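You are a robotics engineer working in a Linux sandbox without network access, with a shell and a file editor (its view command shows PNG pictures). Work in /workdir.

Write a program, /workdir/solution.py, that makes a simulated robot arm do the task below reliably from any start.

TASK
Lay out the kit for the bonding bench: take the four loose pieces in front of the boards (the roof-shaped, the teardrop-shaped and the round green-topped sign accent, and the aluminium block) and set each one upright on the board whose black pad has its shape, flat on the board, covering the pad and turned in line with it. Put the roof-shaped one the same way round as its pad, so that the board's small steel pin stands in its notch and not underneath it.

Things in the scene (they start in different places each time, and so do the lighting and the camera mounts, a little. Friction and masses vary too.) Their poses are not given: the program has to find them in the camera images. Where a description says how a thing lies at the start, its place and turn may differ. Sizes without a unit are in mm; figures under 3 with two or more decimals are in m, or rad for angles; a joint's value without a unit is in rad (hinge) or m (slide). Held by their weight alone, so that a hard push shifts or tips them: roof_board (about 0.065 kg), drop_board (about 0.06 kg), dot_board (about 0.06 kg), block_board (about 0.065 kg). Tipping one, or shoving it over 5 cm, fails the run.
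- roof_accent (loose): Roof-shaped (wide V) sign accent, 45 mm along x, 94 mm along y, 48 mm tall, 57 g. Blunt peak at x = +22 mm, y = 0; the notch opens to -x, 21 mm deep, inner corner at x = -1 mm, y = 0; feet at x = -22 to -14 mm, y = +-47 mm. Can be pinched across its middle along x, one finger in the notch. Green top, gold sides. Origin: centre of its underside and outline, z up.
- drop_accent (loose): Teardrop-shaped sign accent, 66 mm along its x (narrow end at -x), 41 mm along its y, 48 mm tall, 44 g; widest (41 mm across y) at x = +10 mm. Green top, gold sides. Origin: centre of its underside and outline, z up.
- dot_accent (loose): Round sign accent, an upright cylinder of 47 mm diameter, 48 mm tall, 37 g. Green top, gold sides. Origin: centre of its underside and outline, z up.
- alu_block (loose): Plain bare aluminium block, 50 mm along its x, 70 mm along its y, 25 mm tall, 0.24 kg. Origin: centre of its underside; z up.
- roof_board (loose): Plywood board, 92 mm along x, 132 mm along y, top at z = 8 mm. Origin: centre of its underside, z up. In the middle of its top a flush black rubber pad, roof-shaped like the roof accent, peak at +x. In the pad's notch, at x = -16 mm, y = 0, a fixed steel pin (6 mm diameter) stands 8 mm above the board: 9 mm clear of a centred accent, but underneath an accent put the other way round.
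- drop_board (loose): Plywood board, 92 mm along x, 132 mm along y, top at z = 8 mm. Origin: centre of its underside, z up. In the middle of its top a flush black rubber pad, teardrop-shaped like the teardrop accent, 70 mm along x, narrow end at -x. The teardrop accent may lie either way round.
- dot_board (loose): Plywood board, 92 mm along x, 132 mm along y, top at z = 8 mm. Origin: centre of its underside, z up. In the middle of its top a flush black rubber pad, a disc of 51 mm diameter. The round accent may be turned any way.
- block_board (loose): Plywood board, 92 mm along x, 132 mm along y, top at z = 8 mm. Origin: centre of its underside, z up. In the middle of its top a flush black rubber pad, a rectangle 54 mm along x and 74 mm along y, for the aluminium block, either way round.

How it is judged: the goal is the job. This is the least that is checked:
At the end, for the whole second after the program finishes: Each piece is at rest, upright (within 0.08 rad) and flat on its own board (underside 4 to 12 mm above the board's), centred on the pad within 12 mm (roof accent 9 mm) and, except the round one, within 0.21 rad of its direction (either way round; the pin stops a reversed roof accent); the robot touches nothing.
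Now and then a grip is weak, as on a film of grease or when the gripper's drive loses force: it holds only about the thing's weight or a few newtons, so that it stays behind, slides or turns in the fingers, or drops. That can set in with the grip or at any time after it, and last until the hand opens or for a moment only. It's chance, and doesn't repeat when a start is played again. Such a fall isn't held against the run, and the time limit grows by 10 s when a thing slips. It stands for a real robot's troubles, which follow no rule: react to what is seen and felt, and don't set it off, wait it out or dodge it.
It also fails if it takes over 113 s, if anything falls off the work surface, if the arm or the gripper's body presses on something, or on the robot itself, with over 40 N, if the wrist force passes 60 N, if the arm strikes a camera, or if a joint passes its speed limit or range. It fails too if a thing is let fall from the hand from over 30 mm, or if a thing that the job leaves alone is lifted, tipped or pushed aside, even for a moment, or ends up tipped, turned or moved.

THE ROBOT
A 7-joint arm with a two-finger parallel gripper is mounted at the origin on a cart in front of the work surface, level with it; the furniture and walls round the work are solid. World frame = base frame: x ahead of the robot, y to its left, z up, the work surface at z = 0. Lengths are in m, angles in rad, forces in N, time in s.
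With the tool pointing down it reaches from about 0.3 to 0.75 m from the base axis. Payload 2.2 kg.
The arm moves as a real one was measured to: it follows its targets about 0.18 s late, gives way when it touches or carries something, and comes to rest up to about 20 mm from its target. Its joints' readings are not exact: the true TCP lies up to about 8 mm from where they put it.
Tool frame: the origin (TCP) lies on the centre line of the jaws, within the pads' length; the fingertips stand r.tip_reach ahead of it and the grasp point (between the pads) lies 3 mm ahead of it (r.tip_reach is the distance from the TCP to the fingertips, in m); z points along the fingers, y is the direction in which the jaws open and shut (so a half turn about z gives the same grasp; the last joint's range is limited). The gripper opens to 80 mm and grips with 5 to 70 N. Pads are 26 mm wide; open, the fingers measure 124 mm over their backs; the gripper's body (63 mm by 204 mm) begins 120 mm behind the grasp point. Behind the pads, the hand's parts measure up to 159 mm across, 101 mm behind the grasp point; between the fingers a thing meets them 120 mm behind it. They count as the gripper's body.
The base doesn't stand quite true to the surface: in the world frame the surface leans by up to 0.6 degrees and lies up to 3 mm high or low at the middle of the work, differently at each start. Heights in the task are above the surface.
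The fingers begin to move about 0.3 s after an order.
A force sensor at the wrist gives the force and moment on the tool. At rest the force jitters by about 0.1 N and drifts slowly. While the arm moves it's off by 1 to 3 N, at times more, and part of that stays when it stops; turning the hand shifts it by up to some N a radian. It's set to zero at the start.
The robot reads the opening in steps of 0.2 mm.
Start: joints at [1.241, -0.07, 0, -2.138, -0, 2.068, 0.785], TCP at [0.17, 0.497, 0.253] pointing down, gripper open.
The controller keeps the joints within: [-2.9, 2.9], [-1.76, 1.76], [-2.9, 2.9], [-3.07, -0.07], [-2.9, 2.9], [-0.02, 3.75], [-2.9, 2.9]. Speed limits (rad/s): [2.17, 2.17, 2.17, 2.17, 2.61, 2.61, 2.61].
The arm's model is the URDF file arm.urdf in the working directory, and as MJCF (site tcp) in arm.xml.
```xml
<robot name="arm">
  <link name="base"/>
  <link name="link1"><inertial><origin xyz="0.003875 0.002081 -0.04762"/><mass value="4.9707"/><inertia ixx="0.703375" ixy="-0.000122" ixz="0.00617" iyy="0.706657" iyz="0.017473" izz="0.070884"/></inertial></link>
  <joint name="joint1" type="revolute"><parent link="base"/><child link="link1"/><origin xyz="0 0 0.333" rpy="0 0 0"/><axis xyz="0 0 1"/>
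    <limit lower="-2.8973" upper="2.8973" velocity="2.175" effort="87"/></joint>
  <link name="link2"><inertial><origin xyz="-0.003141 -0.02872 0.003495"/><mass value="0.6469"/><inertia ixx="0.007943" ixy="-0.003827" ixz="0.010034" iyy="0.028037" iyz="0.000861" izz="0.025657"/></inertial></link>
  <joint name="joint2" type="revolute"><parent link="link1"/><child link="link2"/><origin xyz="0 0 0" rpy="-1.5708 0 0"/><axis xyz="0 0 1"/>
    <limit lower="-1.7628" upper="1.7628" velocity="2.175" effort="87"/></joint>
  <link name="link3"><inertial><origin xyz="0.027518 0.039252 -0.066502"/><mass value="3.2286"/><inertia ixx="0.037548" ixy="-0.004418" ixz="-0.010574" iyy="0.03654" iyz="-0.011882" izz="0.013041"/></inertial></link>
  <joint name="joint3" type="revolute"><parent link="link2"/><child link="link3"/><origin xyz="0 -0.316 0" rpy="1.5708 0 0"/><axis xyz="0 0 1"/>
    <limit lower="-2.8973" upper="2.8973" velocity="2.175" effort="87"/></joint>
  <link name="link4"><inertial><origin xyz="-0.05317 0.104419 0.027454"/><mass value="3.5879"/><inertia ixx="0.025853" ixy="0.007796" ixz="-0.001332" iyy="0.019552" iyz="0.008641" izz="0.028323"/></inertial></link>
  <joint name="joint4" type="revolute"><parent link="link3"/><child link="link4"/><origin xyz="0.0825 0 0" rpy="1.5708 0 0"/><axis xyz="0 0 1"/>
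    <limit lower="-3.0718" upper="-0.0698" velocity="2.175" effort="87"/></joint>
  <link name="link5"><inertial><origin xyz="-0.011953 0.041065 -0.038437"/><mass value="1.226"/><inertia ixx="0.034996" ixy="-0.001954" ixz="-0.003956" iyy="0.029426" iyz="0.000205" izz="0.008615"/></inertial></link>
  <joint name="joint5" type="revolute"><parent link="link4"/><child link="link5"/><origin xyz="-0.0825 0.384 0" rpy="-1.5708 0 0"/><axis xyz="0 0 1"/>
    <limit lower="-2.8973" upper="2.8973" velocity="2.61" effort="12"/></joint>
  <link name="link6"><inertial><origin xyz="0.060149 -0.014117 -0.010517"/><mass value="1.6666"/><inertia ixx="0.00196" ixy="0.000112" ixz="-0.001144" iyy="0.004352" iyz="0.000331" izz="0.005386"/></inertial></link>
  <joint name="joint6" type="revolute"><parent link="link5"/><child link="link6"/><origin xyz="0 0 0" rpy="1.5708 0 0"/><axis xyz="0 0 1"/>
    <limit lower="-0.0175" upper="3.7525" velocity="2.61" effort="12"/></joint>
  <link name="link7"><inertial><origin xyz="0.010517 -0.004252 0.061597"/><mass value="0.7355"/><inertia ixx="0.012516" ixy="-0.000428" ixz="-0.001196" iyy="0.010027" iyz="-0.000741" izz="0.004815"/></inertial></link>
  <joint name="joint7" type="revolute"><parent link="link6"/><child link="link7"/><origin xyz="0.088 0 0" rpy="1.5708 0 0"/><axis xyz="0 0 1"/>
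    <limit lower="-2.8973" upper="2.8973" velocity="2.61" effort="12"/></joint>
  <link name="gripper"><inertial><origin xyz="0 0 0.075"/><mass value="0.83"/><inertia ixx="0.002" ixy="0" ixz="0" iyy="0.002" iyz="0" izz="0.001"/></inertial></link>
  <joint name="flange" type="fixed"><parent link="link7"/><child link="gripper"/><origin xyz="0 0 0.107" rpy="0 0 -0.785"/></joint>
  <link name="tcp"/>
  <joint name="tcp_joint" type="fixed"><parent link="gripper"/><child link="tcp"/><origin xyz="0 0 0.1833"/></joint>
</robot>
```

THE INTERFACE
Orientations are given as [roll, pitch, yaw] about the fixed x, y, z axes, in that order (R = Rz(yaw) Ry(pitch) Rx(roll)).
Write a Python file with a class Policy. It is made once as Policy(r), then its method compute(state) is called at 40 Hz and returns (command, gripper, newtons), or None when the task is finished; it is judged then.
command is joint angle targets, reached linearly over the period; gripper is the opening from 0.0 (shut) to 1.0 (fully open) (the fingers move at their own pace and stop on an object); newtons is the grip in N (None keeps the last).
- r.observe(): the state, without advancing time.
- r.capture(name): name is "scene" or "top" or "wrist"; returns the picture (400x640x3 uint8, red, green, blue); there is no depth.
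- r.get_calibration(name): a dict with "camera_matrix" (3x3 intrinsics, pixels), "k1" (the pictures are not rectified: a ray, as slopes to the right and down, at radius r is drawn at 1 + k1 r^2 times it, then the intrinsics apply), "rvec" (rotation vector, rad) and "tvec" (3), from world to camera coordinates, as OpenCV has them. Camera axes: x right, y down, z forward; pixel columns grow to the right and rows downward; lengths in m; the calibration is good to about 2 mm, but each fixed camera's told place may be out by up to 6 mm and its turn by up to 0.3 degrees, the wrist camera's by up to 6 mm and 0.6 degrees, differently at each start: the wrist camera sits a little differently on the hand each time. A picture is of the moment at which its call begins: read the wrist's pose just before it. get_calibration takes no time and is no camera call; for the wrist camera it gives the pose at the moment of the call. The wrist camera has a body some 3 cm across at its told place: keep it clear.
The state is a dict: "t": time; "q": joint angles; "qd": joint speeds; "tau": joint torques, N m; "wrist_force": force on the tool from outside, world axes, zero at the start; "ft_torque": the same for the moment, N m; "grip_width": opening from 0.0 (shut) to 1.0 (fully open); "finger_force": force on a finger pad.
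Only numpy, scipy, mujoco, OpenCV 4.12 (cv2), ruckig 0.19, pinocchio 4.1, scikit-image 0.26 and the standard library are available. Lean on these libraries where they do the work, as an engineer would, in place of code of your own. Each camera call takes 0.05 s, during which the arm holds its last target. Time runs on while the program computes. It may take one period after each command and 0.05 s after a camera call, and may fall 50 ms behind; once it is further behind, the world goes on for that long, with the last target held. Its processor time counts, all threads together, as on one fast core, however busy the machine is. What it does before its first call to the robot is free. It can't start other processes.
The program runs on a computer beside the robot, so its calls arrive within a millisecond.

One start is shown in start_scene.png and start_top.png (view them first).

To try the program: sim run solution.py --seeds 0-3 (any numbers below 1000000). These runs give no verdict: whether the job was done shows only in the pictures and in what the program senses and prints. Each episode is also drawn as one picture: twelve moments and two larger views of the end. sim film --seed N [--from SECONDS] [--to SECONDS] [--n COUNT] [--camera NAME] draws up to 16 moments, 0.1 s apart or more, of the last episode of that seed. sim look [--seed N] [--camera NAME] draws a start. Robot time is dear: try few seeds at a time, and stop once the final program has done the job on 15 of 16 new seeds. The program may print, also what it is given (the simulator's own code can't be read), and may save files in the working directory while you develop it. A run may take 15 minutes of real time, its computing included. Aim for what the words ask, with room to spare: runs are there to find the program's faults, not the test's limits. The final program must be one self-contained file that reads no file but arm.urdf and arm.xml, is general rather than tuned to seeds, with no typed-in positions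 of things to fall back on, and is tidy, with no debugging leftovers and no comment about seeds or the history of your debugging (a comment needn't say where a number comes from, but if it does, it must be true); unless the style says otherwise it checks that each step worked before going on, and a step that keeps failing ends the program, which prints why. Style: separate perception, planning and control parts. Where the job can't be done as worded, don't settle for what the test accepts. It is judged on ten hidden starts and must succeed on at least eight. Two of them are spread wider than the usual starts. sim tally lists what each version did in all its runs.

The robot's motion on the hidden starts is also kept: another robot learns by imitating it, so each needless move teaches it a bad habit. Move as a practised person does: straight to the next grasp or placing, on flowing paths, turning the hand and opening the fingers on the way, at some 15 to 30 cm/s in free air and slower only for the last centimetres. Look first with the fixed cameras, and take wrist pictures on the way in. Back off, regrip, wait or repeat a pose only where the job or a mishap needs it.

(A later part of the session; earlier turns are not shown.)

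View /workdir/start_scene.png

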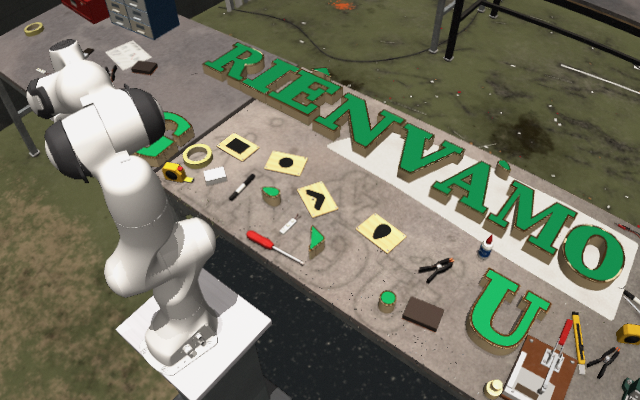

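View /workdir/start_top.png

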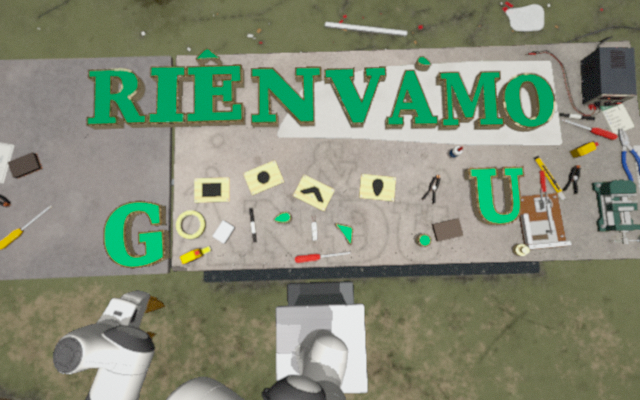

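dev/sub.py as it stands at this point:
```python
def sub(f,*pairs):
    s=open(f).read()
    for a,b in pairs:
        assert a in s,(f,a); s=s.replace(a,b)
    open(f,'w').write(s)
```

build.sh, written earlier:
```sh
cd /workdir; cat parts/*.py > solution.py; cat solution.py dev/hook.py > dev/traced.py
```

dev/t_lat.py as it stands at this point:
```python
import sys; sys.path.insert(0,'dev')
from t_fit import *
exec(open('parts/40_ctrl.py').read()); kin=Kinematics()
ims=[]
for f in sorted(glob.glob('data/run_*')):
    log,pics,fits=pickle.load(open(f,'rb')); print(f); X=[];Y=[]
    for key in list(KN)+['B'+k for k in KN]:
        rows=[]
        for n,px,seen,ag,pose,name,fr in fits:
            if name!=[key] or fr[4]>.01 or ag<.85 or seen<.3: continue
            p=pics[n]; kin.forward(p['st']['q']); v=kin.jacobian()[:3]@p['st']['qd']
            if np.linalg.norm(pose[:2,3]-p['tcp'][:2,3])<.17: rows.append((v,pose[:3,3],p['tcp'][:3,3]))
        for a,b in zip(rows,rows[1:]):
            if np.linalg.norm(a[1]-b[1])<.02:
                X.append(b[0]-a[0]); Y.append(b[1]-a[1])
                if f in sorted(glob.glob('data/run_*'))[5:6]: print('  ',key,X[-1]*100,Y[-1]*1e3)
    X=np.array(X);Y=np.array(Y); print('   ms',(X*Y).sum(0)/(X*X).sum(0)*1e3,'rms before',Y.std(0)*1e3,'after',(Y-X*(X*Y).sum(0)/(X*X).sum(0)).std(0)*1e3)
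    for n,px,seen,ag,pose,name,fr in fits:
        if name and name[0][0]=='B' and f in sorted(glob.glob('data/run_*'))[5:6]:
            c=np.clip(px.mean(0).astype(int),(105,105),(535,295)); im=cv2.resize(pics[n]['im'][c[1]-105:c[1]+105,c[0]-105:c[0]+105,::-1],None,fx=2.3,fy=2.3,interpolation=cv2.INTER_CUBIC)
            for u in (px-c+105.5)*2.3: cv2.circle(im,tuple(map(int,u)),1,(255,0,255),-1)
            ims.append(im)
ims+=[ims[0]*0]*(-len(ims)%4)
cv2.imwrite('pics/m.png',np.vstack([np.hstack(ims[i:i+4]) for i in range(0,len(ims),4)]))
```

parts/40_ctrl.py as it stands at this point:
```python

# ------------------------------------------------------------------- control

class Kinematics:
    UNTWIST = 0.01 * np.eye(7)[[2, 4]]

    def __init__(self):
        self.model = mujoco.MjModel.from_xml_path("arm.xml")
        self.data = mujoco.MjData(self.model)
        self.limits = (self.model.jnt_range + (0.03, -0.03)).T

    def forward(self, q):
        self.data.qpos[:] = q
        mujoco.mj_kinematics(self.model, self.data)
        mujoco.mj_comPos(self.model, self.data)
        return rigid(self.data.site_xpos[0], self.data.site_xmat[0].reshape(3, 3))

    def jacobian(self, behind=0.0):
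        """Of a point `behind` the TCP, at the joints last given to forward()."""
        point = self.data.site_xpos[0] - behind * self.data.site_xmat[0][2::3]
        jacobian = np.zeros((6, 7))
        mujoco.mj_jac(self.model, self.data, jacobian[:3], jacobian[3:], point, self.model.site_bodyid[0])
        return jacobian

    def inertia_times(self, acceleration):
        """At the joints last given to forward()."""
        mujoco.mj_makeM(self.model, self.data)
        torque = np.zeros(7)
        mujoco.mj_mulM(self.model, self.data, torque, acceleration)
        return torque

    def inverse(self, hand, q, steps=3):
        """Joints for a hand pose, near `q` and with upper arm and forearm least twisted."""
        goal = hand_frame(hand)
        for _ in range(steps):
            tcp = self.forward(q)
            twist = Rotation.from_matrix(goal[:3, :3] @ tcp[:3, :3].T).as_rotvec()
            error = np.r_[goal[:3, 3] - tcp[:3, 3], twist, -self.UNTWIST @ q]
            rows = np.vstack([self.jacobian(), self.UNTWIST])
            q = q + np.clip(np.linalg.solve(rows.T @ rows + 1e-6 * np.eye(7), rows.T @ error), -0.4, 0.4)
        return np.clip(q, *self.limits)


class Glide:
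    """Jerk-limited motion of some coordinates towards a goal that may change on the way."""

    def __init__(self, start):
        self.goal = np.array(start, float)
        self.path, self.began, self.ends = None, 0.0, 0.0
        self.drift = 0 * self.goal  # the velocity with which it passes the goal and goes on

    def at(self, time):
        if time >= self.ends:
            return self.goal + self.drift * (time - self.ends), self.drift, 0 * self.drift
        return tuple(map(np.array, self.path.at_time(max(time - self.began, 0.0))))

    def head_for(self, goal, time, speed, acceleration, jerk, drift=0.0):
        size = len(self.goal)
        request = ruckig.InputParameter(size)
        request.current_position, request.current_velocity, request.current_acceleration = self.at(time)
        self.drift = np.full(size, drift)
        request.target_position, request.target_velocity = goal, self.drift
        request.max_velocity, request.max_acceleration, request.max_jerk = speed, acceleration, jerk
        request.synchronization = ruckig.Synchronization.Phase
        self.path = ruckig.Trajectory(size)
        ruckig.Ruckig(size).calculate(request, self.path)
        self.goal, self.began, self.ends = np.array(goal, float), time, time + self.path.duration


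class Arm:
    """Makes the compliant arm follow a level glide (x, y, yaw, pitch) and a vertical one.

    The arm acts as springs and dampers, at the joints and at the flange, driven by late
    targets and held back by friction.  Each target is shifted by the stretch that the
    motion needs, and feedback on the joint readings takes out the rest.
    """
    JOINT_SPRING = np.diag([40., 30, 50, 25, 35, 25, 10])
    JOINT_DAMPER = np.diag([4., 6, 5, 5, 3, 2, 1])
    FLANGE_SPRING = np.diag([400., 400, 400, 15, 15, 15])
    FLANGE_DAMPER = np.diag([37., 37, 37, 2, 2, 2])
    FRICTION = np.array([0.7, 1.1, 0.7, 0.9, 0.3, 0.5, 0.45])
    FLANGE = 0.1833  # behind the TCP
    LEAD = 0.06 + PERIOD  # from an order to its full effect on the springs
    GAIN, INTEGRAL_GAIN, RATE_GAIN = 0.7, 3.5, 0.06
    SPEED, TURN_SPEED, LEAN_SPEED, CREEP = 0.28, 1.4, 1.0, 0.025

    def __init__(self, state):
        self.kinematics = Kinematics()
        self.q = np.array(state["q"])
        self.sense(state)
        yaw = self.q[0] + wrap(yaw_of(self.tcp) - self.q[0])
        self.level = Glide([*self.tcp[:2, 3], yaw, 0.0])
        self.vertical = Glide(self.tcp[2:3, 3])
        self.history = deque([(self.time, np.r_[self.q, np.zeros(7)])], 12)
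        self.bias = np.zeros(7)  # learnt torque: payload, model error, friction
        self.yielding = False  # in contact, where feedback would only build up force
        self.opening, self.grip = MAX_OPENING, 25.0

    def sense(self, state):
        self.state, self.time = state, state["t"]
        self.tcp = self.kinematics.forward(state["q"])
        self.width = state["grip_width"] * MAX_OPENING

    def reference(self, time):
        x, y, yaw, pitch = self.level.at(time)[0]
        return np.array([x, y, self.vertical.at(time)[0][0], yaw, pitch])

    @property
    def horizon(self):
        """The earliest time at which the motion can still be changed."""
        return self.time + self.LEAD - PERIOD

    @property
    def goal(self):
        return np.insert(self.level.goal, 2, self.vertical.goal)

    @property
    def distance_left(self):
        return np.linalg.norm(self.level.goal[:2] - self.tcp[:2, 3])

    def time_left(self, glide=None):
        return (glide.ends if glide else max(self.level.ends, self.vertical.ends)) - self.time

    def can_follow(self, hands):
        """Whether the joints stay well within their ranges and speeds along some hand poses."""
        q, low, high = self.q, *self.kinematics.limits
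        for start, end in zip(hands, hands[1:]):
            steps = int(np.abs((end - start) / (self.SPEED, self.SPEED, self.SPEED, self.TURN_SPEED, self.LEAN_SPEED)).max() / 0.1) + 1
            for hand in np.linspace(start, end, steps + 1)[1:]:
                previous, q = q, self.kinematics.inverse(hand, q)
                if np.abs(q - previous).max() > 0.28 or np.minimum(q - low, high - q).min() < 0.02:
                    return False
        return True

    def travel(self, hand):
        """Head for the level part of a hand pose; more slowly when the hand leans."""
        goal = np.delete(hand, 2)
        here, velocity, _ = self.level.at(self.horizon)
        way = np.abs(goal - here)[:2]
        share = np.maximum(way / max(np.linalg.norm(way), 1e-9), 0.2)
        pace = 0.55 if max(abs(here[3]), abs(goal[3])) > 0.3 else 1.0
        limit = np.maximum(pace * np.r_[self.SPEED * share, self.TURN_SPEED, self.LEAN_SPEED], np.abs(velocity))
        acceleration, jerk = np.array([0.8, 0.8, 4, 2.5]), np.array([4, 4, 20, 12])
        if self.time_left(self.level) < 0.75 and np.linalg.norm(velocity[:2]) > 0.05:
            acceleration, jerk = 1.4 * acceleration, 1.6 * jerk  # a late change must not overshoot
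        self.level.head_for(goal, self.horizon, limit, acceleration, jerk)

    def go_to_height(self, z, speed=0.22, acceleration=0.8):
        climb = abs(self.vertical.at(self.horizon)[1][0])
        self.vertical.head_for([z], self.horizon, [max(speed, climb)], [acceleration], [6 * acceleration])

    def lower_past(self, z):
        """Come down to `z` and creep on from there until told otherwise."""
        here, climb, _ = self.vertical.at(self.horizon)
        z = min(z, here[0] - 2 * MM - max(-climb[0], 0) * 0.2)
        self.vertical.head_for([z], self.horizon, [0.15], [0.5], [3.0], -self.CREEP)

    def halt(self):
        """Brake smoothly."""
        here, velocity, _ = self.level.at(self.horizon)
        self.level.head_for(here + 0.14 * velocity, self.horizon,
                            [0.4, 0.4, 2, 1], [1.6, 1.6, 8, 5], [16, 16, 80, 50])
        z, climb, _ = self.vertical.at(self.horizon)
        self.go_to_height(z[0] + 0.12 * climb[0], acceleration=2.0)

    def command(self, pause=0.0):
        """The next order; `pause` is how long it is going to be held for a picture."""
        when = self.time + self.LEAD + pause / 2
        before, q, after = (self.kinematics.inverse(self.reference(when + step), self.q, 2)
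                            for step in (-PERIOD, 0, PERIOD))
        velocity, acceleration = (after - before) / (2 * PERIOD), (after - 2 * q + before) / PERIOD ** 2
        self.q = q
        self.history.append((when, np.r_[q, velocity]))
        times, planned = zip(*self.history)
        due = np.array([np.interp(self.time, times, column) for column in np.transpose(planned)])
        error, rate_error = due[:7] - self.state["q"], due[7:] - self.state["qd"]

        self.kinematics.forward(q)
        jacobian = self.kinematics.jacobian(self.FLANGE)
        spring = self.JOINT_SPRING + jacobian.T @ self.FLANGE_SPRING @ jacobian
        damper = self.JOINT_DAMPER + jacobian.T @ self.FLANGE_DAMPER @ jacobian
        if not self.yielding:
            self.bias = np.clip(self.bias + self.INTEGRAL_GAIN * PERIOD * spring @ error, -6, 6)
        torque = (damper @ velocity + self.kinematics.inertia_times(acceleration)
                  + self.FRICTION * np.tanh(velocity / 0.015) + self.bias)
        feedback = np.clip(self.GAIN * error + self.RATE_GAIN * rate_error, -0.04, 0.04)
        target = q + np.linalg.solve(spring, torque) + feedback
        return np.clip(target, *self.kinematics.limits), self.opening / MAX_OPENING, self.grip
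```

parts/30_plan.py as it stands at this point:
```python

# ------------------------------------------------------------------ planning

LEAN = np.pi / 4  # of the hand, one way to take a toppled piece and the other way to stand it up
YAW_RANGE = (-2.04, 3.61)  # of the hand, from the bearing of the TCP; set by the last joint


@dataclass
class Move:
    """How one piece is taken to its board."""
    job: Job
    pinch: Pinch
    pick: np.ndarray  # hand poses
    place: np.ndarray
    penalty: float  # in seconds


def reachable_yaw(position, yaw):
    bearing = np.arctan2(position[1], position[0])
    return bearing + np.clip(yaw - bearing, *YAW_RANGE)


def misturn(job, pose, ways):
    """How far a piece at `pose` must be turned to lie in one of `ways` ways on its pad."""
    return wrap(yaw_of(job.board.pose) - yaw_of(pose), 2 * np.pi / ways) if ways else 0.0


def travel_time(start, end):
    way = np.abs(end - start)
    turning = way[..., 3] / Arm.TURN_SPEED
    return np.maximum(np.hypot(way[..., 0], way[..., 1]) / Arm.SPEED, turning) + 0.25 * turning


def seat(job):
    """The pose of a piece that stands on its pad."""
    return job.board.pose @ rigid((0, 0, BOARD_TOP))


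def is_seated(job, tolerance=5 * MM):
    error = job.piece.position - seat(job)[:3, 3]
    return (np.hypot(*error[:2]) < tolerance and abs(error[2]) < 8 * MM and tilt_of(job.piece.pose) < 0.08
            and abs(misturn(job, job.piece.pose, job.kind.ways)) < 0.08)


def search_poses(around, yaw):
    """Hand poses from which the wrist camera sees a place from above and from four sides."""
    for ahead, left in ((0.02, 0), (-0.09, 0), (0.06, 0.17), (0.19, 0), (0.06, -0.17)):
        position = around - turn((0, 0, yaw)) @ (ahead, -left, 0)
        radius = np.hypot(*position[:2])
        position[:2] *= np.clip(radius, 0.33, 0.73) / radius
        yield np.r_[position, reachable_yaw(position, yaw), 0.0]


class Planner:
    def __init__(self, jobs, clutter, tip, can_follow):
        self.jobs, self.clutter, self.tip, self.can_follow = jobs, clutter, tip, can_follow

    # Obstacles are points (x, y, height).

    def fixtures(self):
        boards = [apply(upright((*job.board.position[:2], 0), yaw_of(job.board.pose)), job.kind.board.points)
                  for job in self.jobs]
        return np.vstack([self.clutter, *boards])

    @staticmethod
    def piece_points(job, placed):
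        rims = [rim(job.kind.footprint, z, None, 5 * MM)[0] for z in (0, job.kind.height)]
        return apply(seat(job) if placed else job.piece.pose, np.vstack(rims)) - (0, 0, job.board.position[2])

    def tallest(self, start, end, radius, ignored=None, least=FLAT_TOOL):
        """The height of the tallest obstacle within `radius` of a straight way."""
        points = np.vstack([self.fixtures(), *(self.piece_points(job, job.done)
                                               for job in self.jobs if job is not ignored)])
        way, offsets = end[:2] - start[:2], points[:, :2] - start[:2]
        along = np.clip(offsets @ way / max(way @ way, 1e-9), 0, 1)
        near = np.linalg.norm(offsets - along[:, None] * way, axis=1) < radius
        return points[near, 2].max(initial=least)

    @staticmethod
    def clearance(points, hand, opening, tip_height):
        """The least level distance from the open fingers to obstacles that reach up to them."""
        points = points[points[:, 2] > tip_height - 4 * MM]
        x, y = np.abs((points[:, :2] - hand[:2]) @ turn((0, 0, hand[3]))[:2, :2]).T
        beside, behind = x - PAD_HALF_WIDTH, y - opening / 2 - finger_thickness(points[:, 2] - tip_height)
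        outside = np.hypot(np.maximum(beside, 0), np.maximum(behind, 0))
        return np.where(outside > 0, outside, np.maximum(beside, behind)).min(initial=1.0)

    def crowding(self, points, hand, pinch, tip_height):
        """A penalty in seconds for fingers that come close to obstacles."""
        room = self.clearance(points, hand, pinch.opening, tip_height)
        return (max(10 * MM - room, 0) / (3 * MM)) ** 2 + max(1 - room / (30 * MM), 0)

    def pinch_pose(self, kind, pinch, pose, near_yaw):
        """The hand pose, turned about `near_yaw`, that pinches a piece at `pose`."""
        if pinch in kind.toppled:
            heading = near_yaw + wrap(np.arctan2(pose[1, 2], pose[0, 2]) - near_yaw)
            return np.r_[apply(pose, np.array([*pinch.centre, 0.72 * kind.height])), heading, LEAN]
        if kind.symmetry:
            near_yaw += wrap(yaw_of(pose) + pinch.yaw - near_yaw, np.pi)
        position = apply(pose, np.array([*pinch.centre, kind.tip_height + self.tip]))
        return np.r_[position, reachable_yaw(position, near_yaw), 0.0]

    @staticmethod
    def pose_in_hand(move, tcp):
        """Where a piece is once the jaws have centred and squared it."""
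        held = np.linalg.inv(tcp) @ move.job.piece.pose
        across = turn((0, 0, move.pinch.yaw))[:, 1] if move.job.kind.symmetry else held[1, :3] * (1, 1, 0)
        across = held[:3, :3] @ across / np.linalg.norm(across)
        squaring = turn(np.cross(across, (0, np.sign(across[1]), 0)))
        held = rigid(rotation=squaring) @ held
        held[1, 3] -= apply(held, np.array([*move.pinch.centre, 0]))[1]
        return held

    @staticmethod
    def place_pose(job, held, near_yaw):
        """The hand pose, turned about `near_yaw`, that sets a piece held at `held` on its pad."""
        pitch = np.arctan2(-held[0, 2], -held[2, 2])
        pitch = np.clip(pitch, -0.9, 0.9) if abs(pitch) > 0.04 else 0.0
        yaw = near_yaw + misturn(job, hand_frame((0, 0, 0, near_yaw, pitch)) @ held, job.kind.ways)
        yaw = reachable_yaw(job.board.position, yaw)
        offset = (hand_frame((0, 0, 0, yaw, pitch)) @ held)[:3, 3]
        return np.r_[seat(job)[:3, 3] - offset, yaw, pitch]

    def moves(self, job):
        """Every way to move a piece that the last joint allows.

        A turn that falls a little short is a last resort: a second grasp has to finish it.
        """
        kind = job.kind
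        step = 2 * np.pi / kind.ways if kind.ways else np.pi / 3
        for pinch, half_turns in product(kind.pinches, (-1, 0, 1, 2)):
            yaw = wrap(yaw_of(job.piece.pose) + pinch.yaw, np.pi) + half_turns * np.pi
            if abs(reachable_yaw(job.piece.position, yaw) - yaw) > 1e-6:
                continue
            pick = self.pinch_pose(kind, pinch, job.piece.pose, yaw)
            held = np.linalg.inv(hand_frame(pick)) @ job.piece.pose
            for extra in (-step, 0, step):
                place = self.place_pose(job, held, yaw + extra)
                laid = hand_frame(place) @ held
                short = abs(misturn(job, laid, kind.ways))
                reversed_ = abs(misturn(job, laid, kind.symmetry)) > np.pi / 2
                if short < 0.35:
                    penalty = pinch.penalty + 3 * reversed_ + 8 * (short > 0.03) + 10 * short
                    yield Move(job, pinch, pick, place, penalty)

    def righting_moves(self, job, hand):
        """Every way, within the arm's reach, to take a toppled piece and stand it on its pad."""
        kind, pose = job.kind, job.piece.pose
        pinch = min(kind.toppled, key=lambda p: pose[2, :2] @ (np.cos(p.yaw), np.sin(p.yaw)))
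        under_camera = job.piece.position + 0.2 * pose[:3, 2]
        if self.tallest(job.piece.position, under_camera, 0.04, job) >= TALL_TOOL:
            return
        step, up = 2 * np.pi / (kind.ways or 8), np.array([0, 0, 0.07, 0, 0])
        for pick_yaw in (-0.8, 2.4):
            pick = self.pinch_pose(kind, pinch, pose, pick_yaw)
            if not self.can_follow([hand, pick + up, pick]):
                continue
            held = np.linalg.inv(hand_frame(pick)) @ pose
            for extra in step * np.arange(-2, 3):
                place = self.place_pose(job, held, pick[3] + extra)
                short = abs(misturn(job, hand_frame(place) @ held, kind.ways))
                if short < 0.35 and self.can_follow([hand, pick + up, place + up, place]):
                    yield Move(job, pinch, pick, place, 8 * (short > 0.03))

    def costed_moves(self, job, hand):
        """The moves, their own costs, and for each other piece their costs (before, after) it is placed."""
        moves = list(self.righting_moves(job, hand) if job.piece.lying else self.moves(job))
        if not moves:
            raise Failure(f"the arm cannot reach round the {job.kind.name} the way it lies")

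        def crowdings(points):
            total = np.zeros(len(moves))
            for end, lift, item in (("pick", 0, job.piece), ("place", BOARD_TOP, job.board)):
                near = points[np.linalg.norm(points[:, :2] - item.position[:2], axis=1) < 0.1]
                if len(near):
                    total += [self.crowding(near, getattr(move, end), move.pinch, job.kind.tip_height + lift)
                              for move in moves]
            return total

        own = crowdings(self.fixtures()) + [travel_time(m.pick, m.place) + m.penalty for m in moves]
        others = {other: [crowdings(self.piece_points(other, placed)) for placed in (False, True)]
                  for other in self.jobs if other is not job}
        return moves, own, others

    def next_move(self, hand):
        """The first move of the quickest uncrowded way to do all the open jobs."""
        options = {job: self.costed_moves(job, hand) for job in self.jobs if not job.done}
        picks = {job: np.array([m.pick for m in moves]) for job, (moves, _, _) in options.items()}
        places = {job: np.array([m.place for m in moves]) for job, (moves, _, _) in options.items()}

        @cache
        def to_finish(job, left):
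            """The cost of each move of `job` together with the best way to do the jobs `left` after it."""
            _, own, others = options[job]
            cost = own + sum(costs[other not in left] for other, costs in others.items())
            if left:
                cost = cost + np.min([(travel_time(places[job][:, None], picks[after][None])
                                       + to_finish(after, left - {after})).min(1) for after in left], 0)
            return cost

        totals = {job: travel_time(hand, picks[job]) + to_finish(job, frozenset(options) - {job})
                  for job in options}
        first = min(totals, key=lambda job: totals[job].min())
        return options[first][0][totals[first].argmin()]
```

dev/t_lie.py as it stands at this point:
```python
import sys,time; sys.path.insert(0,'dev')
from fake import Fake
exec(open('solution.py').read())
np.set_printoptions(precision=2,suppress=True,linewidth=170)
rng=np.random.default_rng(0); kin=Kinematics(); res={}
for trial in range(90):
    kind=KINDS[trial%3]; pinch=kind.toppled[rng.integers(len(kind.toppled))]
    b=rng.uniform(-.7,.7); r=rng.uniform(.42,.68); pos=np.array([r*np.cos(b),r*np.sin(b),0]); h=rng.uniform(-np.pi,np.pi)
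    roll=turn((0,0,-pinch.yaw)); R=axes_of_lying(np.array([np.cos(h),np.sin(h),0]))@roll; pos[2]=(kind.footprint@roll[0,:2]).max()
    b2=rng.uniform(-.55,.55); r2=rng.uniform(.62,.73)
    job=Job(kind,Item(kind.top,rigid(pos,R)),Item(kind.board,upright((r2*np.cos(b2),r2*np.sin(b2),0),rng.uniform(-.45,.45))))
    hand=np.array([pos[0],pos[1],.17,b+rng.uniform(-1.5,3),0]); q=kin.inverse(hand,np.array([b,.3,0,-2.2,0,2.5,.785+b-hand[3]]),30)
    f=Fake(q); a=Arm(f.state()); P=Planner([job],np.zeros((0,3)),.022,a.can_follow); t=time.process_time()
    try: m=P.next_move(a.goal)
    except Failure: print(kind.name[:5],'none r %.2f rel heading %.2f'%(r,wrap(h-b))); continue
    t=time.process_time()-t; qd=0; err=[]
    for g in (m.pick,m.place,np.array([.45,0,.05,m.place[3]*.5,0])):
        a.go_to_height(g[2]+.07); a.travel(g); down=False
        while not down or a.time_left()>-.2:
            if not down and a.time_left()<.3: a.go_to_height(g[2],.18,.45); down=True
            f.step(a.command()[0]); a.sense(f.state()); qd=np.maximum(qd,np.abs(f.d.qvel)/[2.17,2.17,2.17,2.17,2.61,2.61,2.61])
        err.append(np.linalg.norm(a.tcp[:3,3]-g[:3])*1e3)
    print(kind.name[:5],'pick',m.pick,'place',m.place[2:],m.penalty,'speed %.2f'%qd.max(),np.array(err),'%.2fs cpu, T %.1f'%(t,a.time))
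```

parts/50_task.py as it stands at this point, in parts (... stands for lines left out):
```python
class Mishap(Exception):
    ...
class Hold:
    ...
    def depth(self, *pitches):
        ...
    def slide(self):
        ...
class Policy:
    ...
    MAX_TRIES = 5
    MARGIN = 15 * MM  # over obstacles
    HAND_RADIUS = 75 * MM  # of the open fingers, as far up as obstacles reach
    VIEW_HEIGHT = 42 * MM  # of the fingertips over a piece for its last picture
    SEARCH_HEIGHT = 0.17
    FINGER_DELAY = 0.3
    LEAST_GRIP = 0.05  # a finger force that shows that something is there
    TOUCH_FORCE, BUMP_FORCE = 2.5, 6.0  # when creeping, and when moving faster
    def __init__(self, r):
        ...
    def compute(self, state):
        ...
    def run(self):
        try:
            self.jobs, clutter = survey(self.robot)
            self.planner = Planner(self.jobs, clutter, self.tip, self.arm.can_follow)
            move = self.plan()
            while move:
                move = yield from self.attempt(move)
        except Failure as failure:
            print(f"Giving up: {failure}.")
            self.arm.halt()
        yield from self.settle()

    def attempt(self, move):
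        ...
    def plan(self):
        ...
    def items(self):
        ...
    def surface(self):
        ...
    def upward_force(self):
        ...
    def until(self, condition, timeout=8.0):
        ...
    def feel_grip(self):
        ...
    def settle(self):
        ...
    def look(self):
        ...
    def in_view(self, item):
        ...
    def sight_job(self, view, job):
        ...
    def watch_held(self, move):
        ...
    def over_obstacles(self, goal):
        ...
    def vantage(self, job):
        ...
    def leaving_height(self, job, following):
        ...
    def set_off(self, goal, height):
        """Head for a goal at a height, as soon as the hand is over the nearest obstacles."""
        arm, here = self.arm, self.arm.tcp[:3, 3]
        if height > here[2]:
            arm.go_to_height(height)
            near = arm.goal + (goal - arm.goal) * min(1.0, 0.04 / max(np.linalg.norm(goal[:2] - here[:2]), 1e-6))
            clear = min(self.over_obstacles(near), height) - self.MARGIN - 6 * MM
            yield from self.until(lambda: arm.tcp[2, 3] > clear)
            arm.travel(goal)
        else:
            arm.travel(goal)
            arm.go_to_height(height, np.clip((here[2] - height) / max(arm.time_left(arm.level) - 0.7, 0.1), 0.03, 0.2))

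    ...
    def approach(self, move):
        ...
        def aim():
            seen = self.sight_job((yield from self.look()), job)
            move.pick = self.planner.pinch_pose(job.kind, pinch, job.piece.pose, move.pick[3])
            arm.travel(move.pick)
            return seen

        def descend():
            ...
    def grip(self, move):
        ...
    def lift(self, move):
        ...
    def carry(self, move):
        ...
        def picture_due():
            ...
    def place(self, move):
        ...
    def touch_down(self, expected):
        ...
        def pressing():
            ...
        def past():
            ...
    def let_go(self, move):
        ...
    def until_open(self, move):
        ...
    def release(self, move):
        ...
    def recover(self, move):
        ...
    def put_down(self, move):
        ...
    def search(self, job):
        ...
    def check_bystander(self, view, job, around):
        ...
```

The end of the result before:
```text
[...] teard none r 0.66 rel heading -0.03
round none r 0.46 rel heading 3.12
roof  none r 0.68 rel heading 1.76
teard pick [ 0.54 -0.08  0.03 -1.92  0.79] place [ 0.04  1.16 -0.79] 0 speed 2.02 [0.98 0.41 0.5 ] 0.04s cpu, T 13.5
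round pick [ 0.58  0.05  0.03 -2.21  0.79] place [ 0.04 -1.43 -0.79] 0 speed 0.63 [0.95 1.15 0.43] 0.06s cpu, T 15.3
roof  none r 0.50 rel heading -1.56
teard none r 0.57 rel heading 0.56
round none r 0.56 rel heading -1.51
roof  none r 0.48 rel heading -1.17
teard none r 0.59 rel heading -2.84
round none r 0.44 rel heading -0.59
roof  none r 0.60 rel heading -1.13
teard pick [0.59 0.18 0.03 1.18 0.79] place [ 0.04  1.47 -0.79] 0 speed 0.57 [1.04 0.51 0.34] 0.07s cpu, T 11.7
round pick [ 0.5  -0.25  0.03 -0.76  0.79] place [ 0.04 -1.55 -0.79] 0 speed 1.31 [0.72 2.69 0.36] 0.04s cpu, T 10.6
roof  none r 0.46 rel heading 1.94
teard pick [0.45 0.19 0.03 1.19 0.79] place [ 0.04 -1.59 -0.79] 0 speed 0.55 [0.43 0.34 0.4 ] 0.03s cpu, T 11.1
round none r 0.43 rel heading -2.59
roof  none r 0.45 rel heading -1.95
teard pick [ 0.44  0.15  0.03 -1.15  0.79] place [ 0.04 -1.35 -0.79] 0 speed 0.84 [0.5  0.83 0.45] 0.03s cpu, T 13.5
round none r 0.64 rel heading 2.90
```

```bash
cd /workdir; cat > dev/t_ik.py <<'E'
exec(open('solution.py').read())
kin=Kinematics(); lo,hi=kin.limits
def inv(hand,q,W,steps=3):
    goal=hand_frame(hand)
    for _ in range(steps):
        tcp=kin.forward(q); e=np.r_[goal[:3,3]-tcp[:3,3],Rotation.from_matrix(goal[:3,:3]@tcp[:3,:3].T).as_rotvec()]
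        J=kin.jacobian(); q=q+W*(J.T@np.linalg.solve((J*W)@J.T+1e-6*np.eye(6),e))
    return q
for name,W in (('min-norm',np.ones(7)),('q3 cheap',np.array([1,1,3,1,.5,1,.5])),('q3 dear',np.array([1,1,.3,1,1,1,1])),('lsq',None)):
  for lean in (.52,.785,1.05):
    print(name,lean)
    for r in (.42,.52,.62,.72):
        s=''
        for rel in np.linspace(-2.03,3.6,24):
            h=np.array([r,0,.1,rel,0]); q=kin.inverse(h,np.array([0,.3,0,-2.2,0,2.5,.785-rel]),30); mx=0; lim=None
            for p,z in [(p,.1) for p in np.linspace(0,lean,17)]+[(lean,z) for z in (.08,.06,.04,.03)]:
                h[4]=p;h[2]=z; q0=q; q=inv(h,q,W) if W is not None else kin.inverse(h,q); mx=max(mx,np.abs(q-q0).max()/(lean/16))
                m=np.minimum(q-lo,hi-q)
                if m.min()<.01 and lim is None: lim=m.argmin()+1
            s+=str(lim) if lim else ('v' if mx>4 else '.')
        print('  ',r,s)
E
python3 dev/t_ik.py
```

```text
min-norm 0.52
   0.42 ..................vvv477
   0.52 ....................v777
   0.62 ......................77
   0.72 ....v64444444.........77
min-norm 0.785
   0.42 ...................v4477
   0.52 ....................v677
   0.62 ......444444........6677
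   0.72 ....4444424444........77
min-norm 1.05
   0.42 ...................v4477
   0.52 .......v4v..........v677
   0.62 .....12444442.......6677
   0.72 ...444434444434.....6677
q3 cheap 0.52
   0.42 v................vvv4447
   0.52 ...................vvv77
   0.62 ......................77
   0.72 ....v44444444..........7
q3 cheap 0.785
   0.42 v..................44447
   0.52 ....................v677
   0.62 ......144444........6677
   0.72 ...v4444444444.........7
q3 cheap 1.05
   0.42 ...................44447
   0.52 .......v44..........v677
   0.62 .....43444442.......6677
   0.72 ...444444444444.....6677
q3 dear 0.52
   0.42 ..................vvv477
   0.52 ....................vv77
   0.62 ....................v.77
   0.72 ....v44444444.........77
q3 dear 0.785
   0.42 ...................vv477
   0.52 ....................v577
   0.62 ......444444........v677
   0.72 ...v4444444444......v.77
q3 dear 1.05
   0.42 ...................vv477
   0.52 .......vv4..........v577
   0.62 .....44444424.......v677
   0.72 ...444444444444.....6677
lsq 0.52
   0.42 ..................vv4447
   0.52 ....................vv77
   0.62 ..................vvv..7
   0.72 ....v4vvv4vv4..........7
lsq 0.785
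   0.42 ...................44447
   0.52 ....................v677
   0.62 v.....vv444v.....v.v6667
   0.72 ....2vvv4vvv44.........7
lsq 1.05
   0.42 ...................44447
   0.52 .......v42..........v677
   0.62 v....4vvvvvv2....v.v6667
   0.72 ...2vvvvvvv4vv2.....6667
```

```bash
cd /workdir; python3 - <<'E'
import sys; sys.path.insert(0,'dev'); from sub import sub
s=open('parts/40_ctrl.py').read()
a=s.index('    def inverse('); b=s.index('class Glide')
s=s[:a]+'''    def inverse(self, hand, q, swivel, steps=3):
        """Joints near `q` for a hand pose; the third is at `swivel`, or free if that is None."""
        goal = hand_frame(hand)
        for _ in range(steps):
            tcp = self.forward(q)
            error = np.r_[goal[:3, 3] - tcp[:3, 3], Rotation.from_matrix(goal[:3, :3] @ tcp[:3, :3].T).as_rotvec()]
            rows = self.jacobian()
            if swivel is not None:
                rows, error = np.vstack([rows, np.eye(7)[2]]), np.r_[error, swivel - q[2]]
            q = q + np.clip(rows.T @ np.linalg.solve(rows @ rows.T + 1e-6 * np.eye(len(rows)), error), -0.4, 0.4)
        return np.clip(q, *self.limits)

    def can_lean(self, hand):
        """Whether the hand can lean over above a pose and come down to it, within ranges and speeds."""
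        above = hand + (0, 0, 0.08, 0, 0)
        erect = above * (1, 1, 1, 1, 0)
        bearing = np.arctan2(hand[1], hand[0])
        q = self.inverse(erect, np.array([bearing, 0.3, 0, -2.2, 0, 2.5, np.pi / 4 + bearing - hand[3]]), 0.0, 10)
        low, high = self.limits
        for pose in np.vstack([np.linspace(erect, above, 13), np.linspace(above, hand, 9)]):
            previous, q = q, self.inverse(pose, q, None, 2)
            if np.abs(q - previous).max() > 0.27 * abs(hand[4]) or np.minimum(q - low, high - q).min() < 0.05:
                return False
        return True


'''+s[b:]
a=s.index('    def can_follow('); b=s.index('    def travel(')
s=s[:a]+s[b:]
open('parts/40_ctrl.py','w').write(s)
sub('parts/40_ctrl.py',("    UNTWIST = 0.01 * np.eye(7)[[2, 4]]\n\n",""),("; more slowly when the hand leans",""),
('''        pace = 0.55 if max(abs(here[3]), abs(goal[3])) > 0.3 else 1.0
''',''),("pace * np.r_","np.r_"),("0.28, 1.4, 1.0, 0.025","0.28, 1.4, 0.5, 0.025\n    STEEP = 0.3  # a lean for which the elbow has to swivel"),
('''        before, q, after = (self.kinematics.inverse(self.reference(when + step), self.q, 2)
''','''        leaning = max(abs(self.reference(when)[4]), abs(self.goal[4])) > self.STEEP
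        swivel = None if leaning else self.q[2] - np.clip(self.q[2], -0.3 * PERIOD, 0.3 * PERIOD)
        before, q, after = (self.kinematics.inverse(self.reference(when + step), self.q, swivel, 2)
'''))
s=open('parts/30_plan.py').read()
a=s.index('    def righting_moves('); b=s.index('    def costed_moves')
s=s[:a]+'''    def righting_moves(self, job):
        """Ways to take a toppled piece with the hand leaning one way and stand it up leaning the other."""
        kind, pose = job.kind, job.piece.pose
        pinch = min(kind.toppled, key=lambda p: pose[2, :2] @ (np.cos(p.yaw), np.sin(p.yaw)))
        if self.tallest(job.piece.position, job.piece.position + 0.2 * pose[:3, 2], 0.04, job) >= TALL_TOOL:
            return  # the wrist camera would come down on something
        middle = np.arctan2(pose[1, 3], pose[0, 3]) + np.mean(YAW_RANGE)
        for lean in (np.pi / 4, np.pi / 6):
            pick = self.pinch_pose(kind, pinch, pose, np.array([0, 0, 0, middle, lean]))
            if not self.can_lean(pick):
                continue
            held = np.linalg.inv(hand_frame(pick)) @ pose
            for yaw in np.arange(-2, 3.2, np.pi / 4):
                place = self.place_pose(job, held, yaw)
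                short = abs(misturn(job, hand_frame(place) @ held, kind.ways))
                if short < 0.35 and self.can_lean(place):
                    yield Move(job, pinch, pick, place, 8 * (short > 0.03) + 4 * abs(place[4]))

'''+s[b:]
open('parts/30_plan.py','w').write(s)
sub('parts/30_plan.py',("LEAN = np.pi / 4  # of the hand, one way to take a toppled piece and the other way to stand it up\n",""),
("can_follow","can_lean"),("costed_moves(self, job, hand)","costed_moves(self, job)"),("costed_moves(job, hand)","costed_moves(job)"),("righting_moves(job, hand)","righting_moves(job)"),
('''pose, near_yaw):
        """The hand pose, turned about `near_yaw`, that pinches a piece at `pose`."""
''','''pose, near):
        """The hand pose, turned about like `near`, that pinches a piece at `pose`."""
        yaw, pitch = near[3:]
'''),
('''            heading = near_yaw + wrap(np.arctan2(pose[1, 2], pose[0, 2]) - near_yaw)
''','''            yaw += wrap(np.arctan2(pose[1, 2], pose[0, 2]) - yaw)
'''),("heading, LEAN]","yaw, pitch]"),("near_yaw += wrap(yaw_of(pose) + pinch.yaw - near_yaw, np.pi)","yaw += wrap(yaw_of(pose) + pinch.yaw - yaw, np.pi)"),
("reachable_yaw(position, near_yaw), 0.0]","reachable_yaw(position, yaw), 0.0]"),
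("job.piece.pose, yaw)\n","job.piece.pose, (0, 0, 0, yaw, 0))\n"),("np.array([0, 0, 0, middle, lean])","(0, 0, 0, middle, lean)"),("-0.9, 0.9","-1.1, 1.1"))
sub('parts/50_task.py',("self.arm.can_follow","self.arm.kinematics.can_lean"),("job.piece.pose, move.pick[3])","job.piece.pose, move.pick)"),
('''        """Head for a goal at a height, as soon as the hand is over the nearest obstacles."""
        arm, here = self.arm, self.arm.tcp[:3, 3]
        if height > here[2]:
''','''        """Head for a goal at a height, as soon as the hand is over the nearest obstacles."""
        arm, here = self.arm, self.arm.tcp[:3, 3]
        if max(abs(arm.goal[4]), abs(goal[4])) > Arm.STEEP:  # the wrist can lean steeply only on the spot
            arm.go_to_height(height)
            yield from self.until(lambda: arm.time_left(arm.vertical) < 0.2)
            for stage in (arm.goal, goal):
                arm.travel(stage * (1, 1, 1, 1, 0))
                yield from self.until(lambda: arm.time_left(arm.level) < 0.25)
            arm.travel(goal)
        elif height > here[2]:
'''))
s=open('dev/t_lie.py').read()
s=s.replace("a.can_follow","a.kinematics.can_lean").replace(".785+b-hand[3]]),30)",".785+b-hand[3]]),0.,30)")
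s=s.replace("        a.go_to_height(g[2]+.07); a.travel(g); down=False\n","""        a.go_to_height(g[2]+.07); down=False
        for st in (None,a.goal,g):
            if st is not None: a.travel(st*(1,1,1,1,0))
            while a.time_left()>.25: f.step(a.command()[0]); a.sense(f.state()); qd=np.maximum(qd,np.abs(f.d.qvel)/[2.17,2.17,2.17,2.17,2.61,2.61,2.61])
        a.travel(g)
""").replace("range(90)","range(60)")
open('dev/t_lie.py','w').write(s)
E
sh dev/build.sh; python3 dev/t_lie.py | sort
```

```text
roof  none r 0.43 rel heading -2.72
roof  none r 0.44 rel heading -1.24
roof  none r 0.44 rel heading -2.18
roof  none r 0.46 rel heading -0.47
roof  none r 0.46 rel heading -1.45
roof  none r 0.48 rel heading 0.23
roof  none r 0.49 rel heading -0.63
roof  none r 0.50 rel heading -2.09
roof  none r 0.51 rel heading -3.10
roof  none r 0.53 rel heading -0.07
roof  none r 0.55 rel heading -2.57
roof  none r 0.56 rel heading -1.52
roof  none r 0.56 rel heading -2.32
roof  none r 0.57 rel heading -2.93
roof  none r 0.58 rel heading -0.94
roof  none r 0.61 rel heading -2.38
roof  none r 0.63 rel heading 0.67
roof  none r 0.66 rel heading 0.92
roof  none r 0.67 rel heading -2.63
roof  pick [0.6  0.23 0.05 2.94 0.79] place [ 0.04  1.16 -0.79] 3.1415926535897936 speed 0.64 [0.49 1.08 0.43] 0.06s cpu, T 17.4
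round none r 0.51 rel heading 3.09
round none r 0.56 rel heading -2.62
round none r 0.61 rel heading 0.01
round none r 0.64 rel heading 0.71
round none r 0.67 rel heading 0.17
round pick [ 0.41 -0.34  0.03 -1.89  0.79] place [ 0.04  0.36 -0.79] 3.1415926535897936 speed 0.53 [0.63 0.28 0.42] 0.06s cpu, T 18.6
round pick [ 0.43 -0.26  0.03  0.47  0.79] place [ 0.04  0.36 -0.79] 3.1415926535897936 speed 0.62 [0.69 0.47 0.41] 0.05s cpu, T 17.3
round pick [ 0.45  0.12  0.03 -0.66  0.79] place [ 0.04  1.14 -0.79] 3.141592653589794 speed 0.53 [0.68 0.25 0.44] 0.05s cpu, T 18.2
round pick [ 0.5  -0.3   0.03  1.82  0.79] place [ 0.04  1.93 -0.79] 3.1415926535897936 speed 0.53 [0.74 0.47 0.45] 0.05s cpu, T 18.6
round pick [ 0.52 -0.36  0.03 -1.08  0.52] place [ 0.04  0.36 -1.05] 4.188790204786391 speed 0.47 [0.57 0.5  0.42] 0.03s cpu, T 16.2
round pick [ 0.58 -0.3   0.03 -2.47  0.79] place [ 0.04  1.14 -0.79] 3.141592653589793 speed 0.53 [0.39 0.42 0.44] 0.05s cpu, T 19.9
round pick [ 0.59  0.32  0.03 -0.89  0.79] place [ 0.04  1.14 -0.79] 3.141592653589793 speed 0.64 [0.91 0.65 0.49] 0.05s cpu, T 17.0
round pick [ 0.6  -0.26  0.03 -1.72  0.79] place [ 0.04  0.36 -0.79] 3.1415926535897936 speed 0.54 [0.93 0.34 0.42] 0.05s cpu, T 18.0
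round pick [0.43 0.37 0.03 1.59 0.79] place [ 0.04  1.93 -0.79] 3.1415926535897936 speed 0.55 [0.79 0.38 0.43] 0.05s cpu, T 16.1
round pick [0.44 0.08 0.03 1.33 0.79] place [ 0.04  1.14 -0.79] 3.1415926535897936 speed 0.58 [0.47 0.58 0.42] 0.05s cpu, T 16.3
round pick [0.44 0.28 0.03 0.24 0.79] place [ 0.04  0.36 -0.79] 3.141592653589793 speed 0.67 [0.77 0.31 0.42] 0.05s cpu, T 17.7
round pick [0.46 0.08 0.03 1.94 0.79] place [ 0.04  1.14 -0.79] 3.1415926535897936 speed 0.60 [0.25 0.66 0.44] 0.05s cpu, T 16.5
round pick [0.46 0.26 0.03 2.07 0.79] place [ 0.04  1.14 -0.79] 3.1415926535897936 speed 0.35 [0.4  0.76 0.43] 0.05s cpu, T 17.2
round pick [0.55 0.03 0.03 1.8  0.79] place [ 0.04  1.14 -0.79] 3.1415926535897936 speed 0.57 [0.33 0.36 0.42] 0.05s cpu, T 15.9
round pick [0.62 0.19 0.03 1.62 0.79] place [ 0.04  1.93 -0.79] 3.1415926535897936 speed 0.56 [0.89 1.07 0.43] 0.05s cpu, T 16.6
teard none r 0.44 rel heading -1.56
teard none r 0.49 rel heading -2.26
teard none r 0.50 rel heading -3.01
teard none r 0.52 rel heading -2.56
teard none r 0.57 rel heading -2.26
teard none r 0.57 rel heading -2.68
teard none r 0.62 rel heading -2.69
teard none r 0.67 rel heading 1.75
teard pick [ 0.38  0.26  0.03 -0.    0.79] place [ 0.04  1.22 -0.79] 3.1415926535897936 speed 0.68 [0.7  0.48 0.49] 0.05s cpu, T 15.8
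teard pick [ 0.41  0.17  0.03 -0.98  0.79] place [ 0.04  1.38 -0.79] 3.1415926535897936 speed 0.67 [0.25 0.93 0.42] 0.06s cpu, T 17.2
teard pick [ 0.47  0.12  0.03 -0.66  0.79] place [ 0.04  1.39 -0.79] 3.141592653589794 speed 0.50 [0.66 0.69 0.43] 0.05s cpu, T 16.6
teard pick [ 0.51 -0.26  0.03  2.02  0.79] place [ 0.04  1.75 -0.79] 3.1415926535897936 speed 0.58 [0.53 0.39 0.43] 0.05s cpu, T 17.6
teard pick [ 0.55  0.24  0.03 -0.15  0.52] place [ 0.04  0.89 -1.05] 4.188790204786391 speed 0.53 [0.59 0.61 0.43] 0.03s cpu, T 17.2
teard pick [ 0.57 -0.3   0.03  2.45  0.52] place [ 0.04  1.58 -1.05] 4.188790204786391 speed 0.53 [0.46 0.6  0.44] 0.03s cpu, T 17.2
teard pick [ 0.66 -0.2   0.03 -1.48  0.79] place [ 0.04  1.4  -0.79] 3.1415926535897936 speed 0.53 [1.1  0.78 0.45] 0.05s cpu, T 19.6
teard pick [0.35 0.3  0.03 2.21 0.79] place [ 0.04  1.29 -0.79] 3.1415926535897936 speed 0.52 [0.23 0.64 0.43] 0.05s cpu, T 16.1
teard pick [0.5  0.15 0.03 1.32 0.79] place [ 0.04  1.58 -0.79] 3.1415926535897936 speed 0.52 [0.61 0.93 0.43] 0.06s cpu, T 17.0
teard pick [0.55 0.07 0.03 2.19 0.52] place [ 0.04  1.69 -1.05] 4.188790204786391 speed 5.82 [  0.31 219.98  36.23] 0.06s cpu, T 18.5
teard pick [0.56 0.02 0.03 0.76 0.79] place [ 0.04  1.78 -0.79] 3.1415926535897936 speed 0.56 [0.7  0.41 0.43] 0.06s cpu, T 17.2
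teard pick [0.65 0.07 0.03 1.98 0.79] place [ 0.04  0.9  -0.79] 3.1415926535897936 speed 0.44 [0.58 0.67 0.44] 0.06s cpu, T 16.8
```

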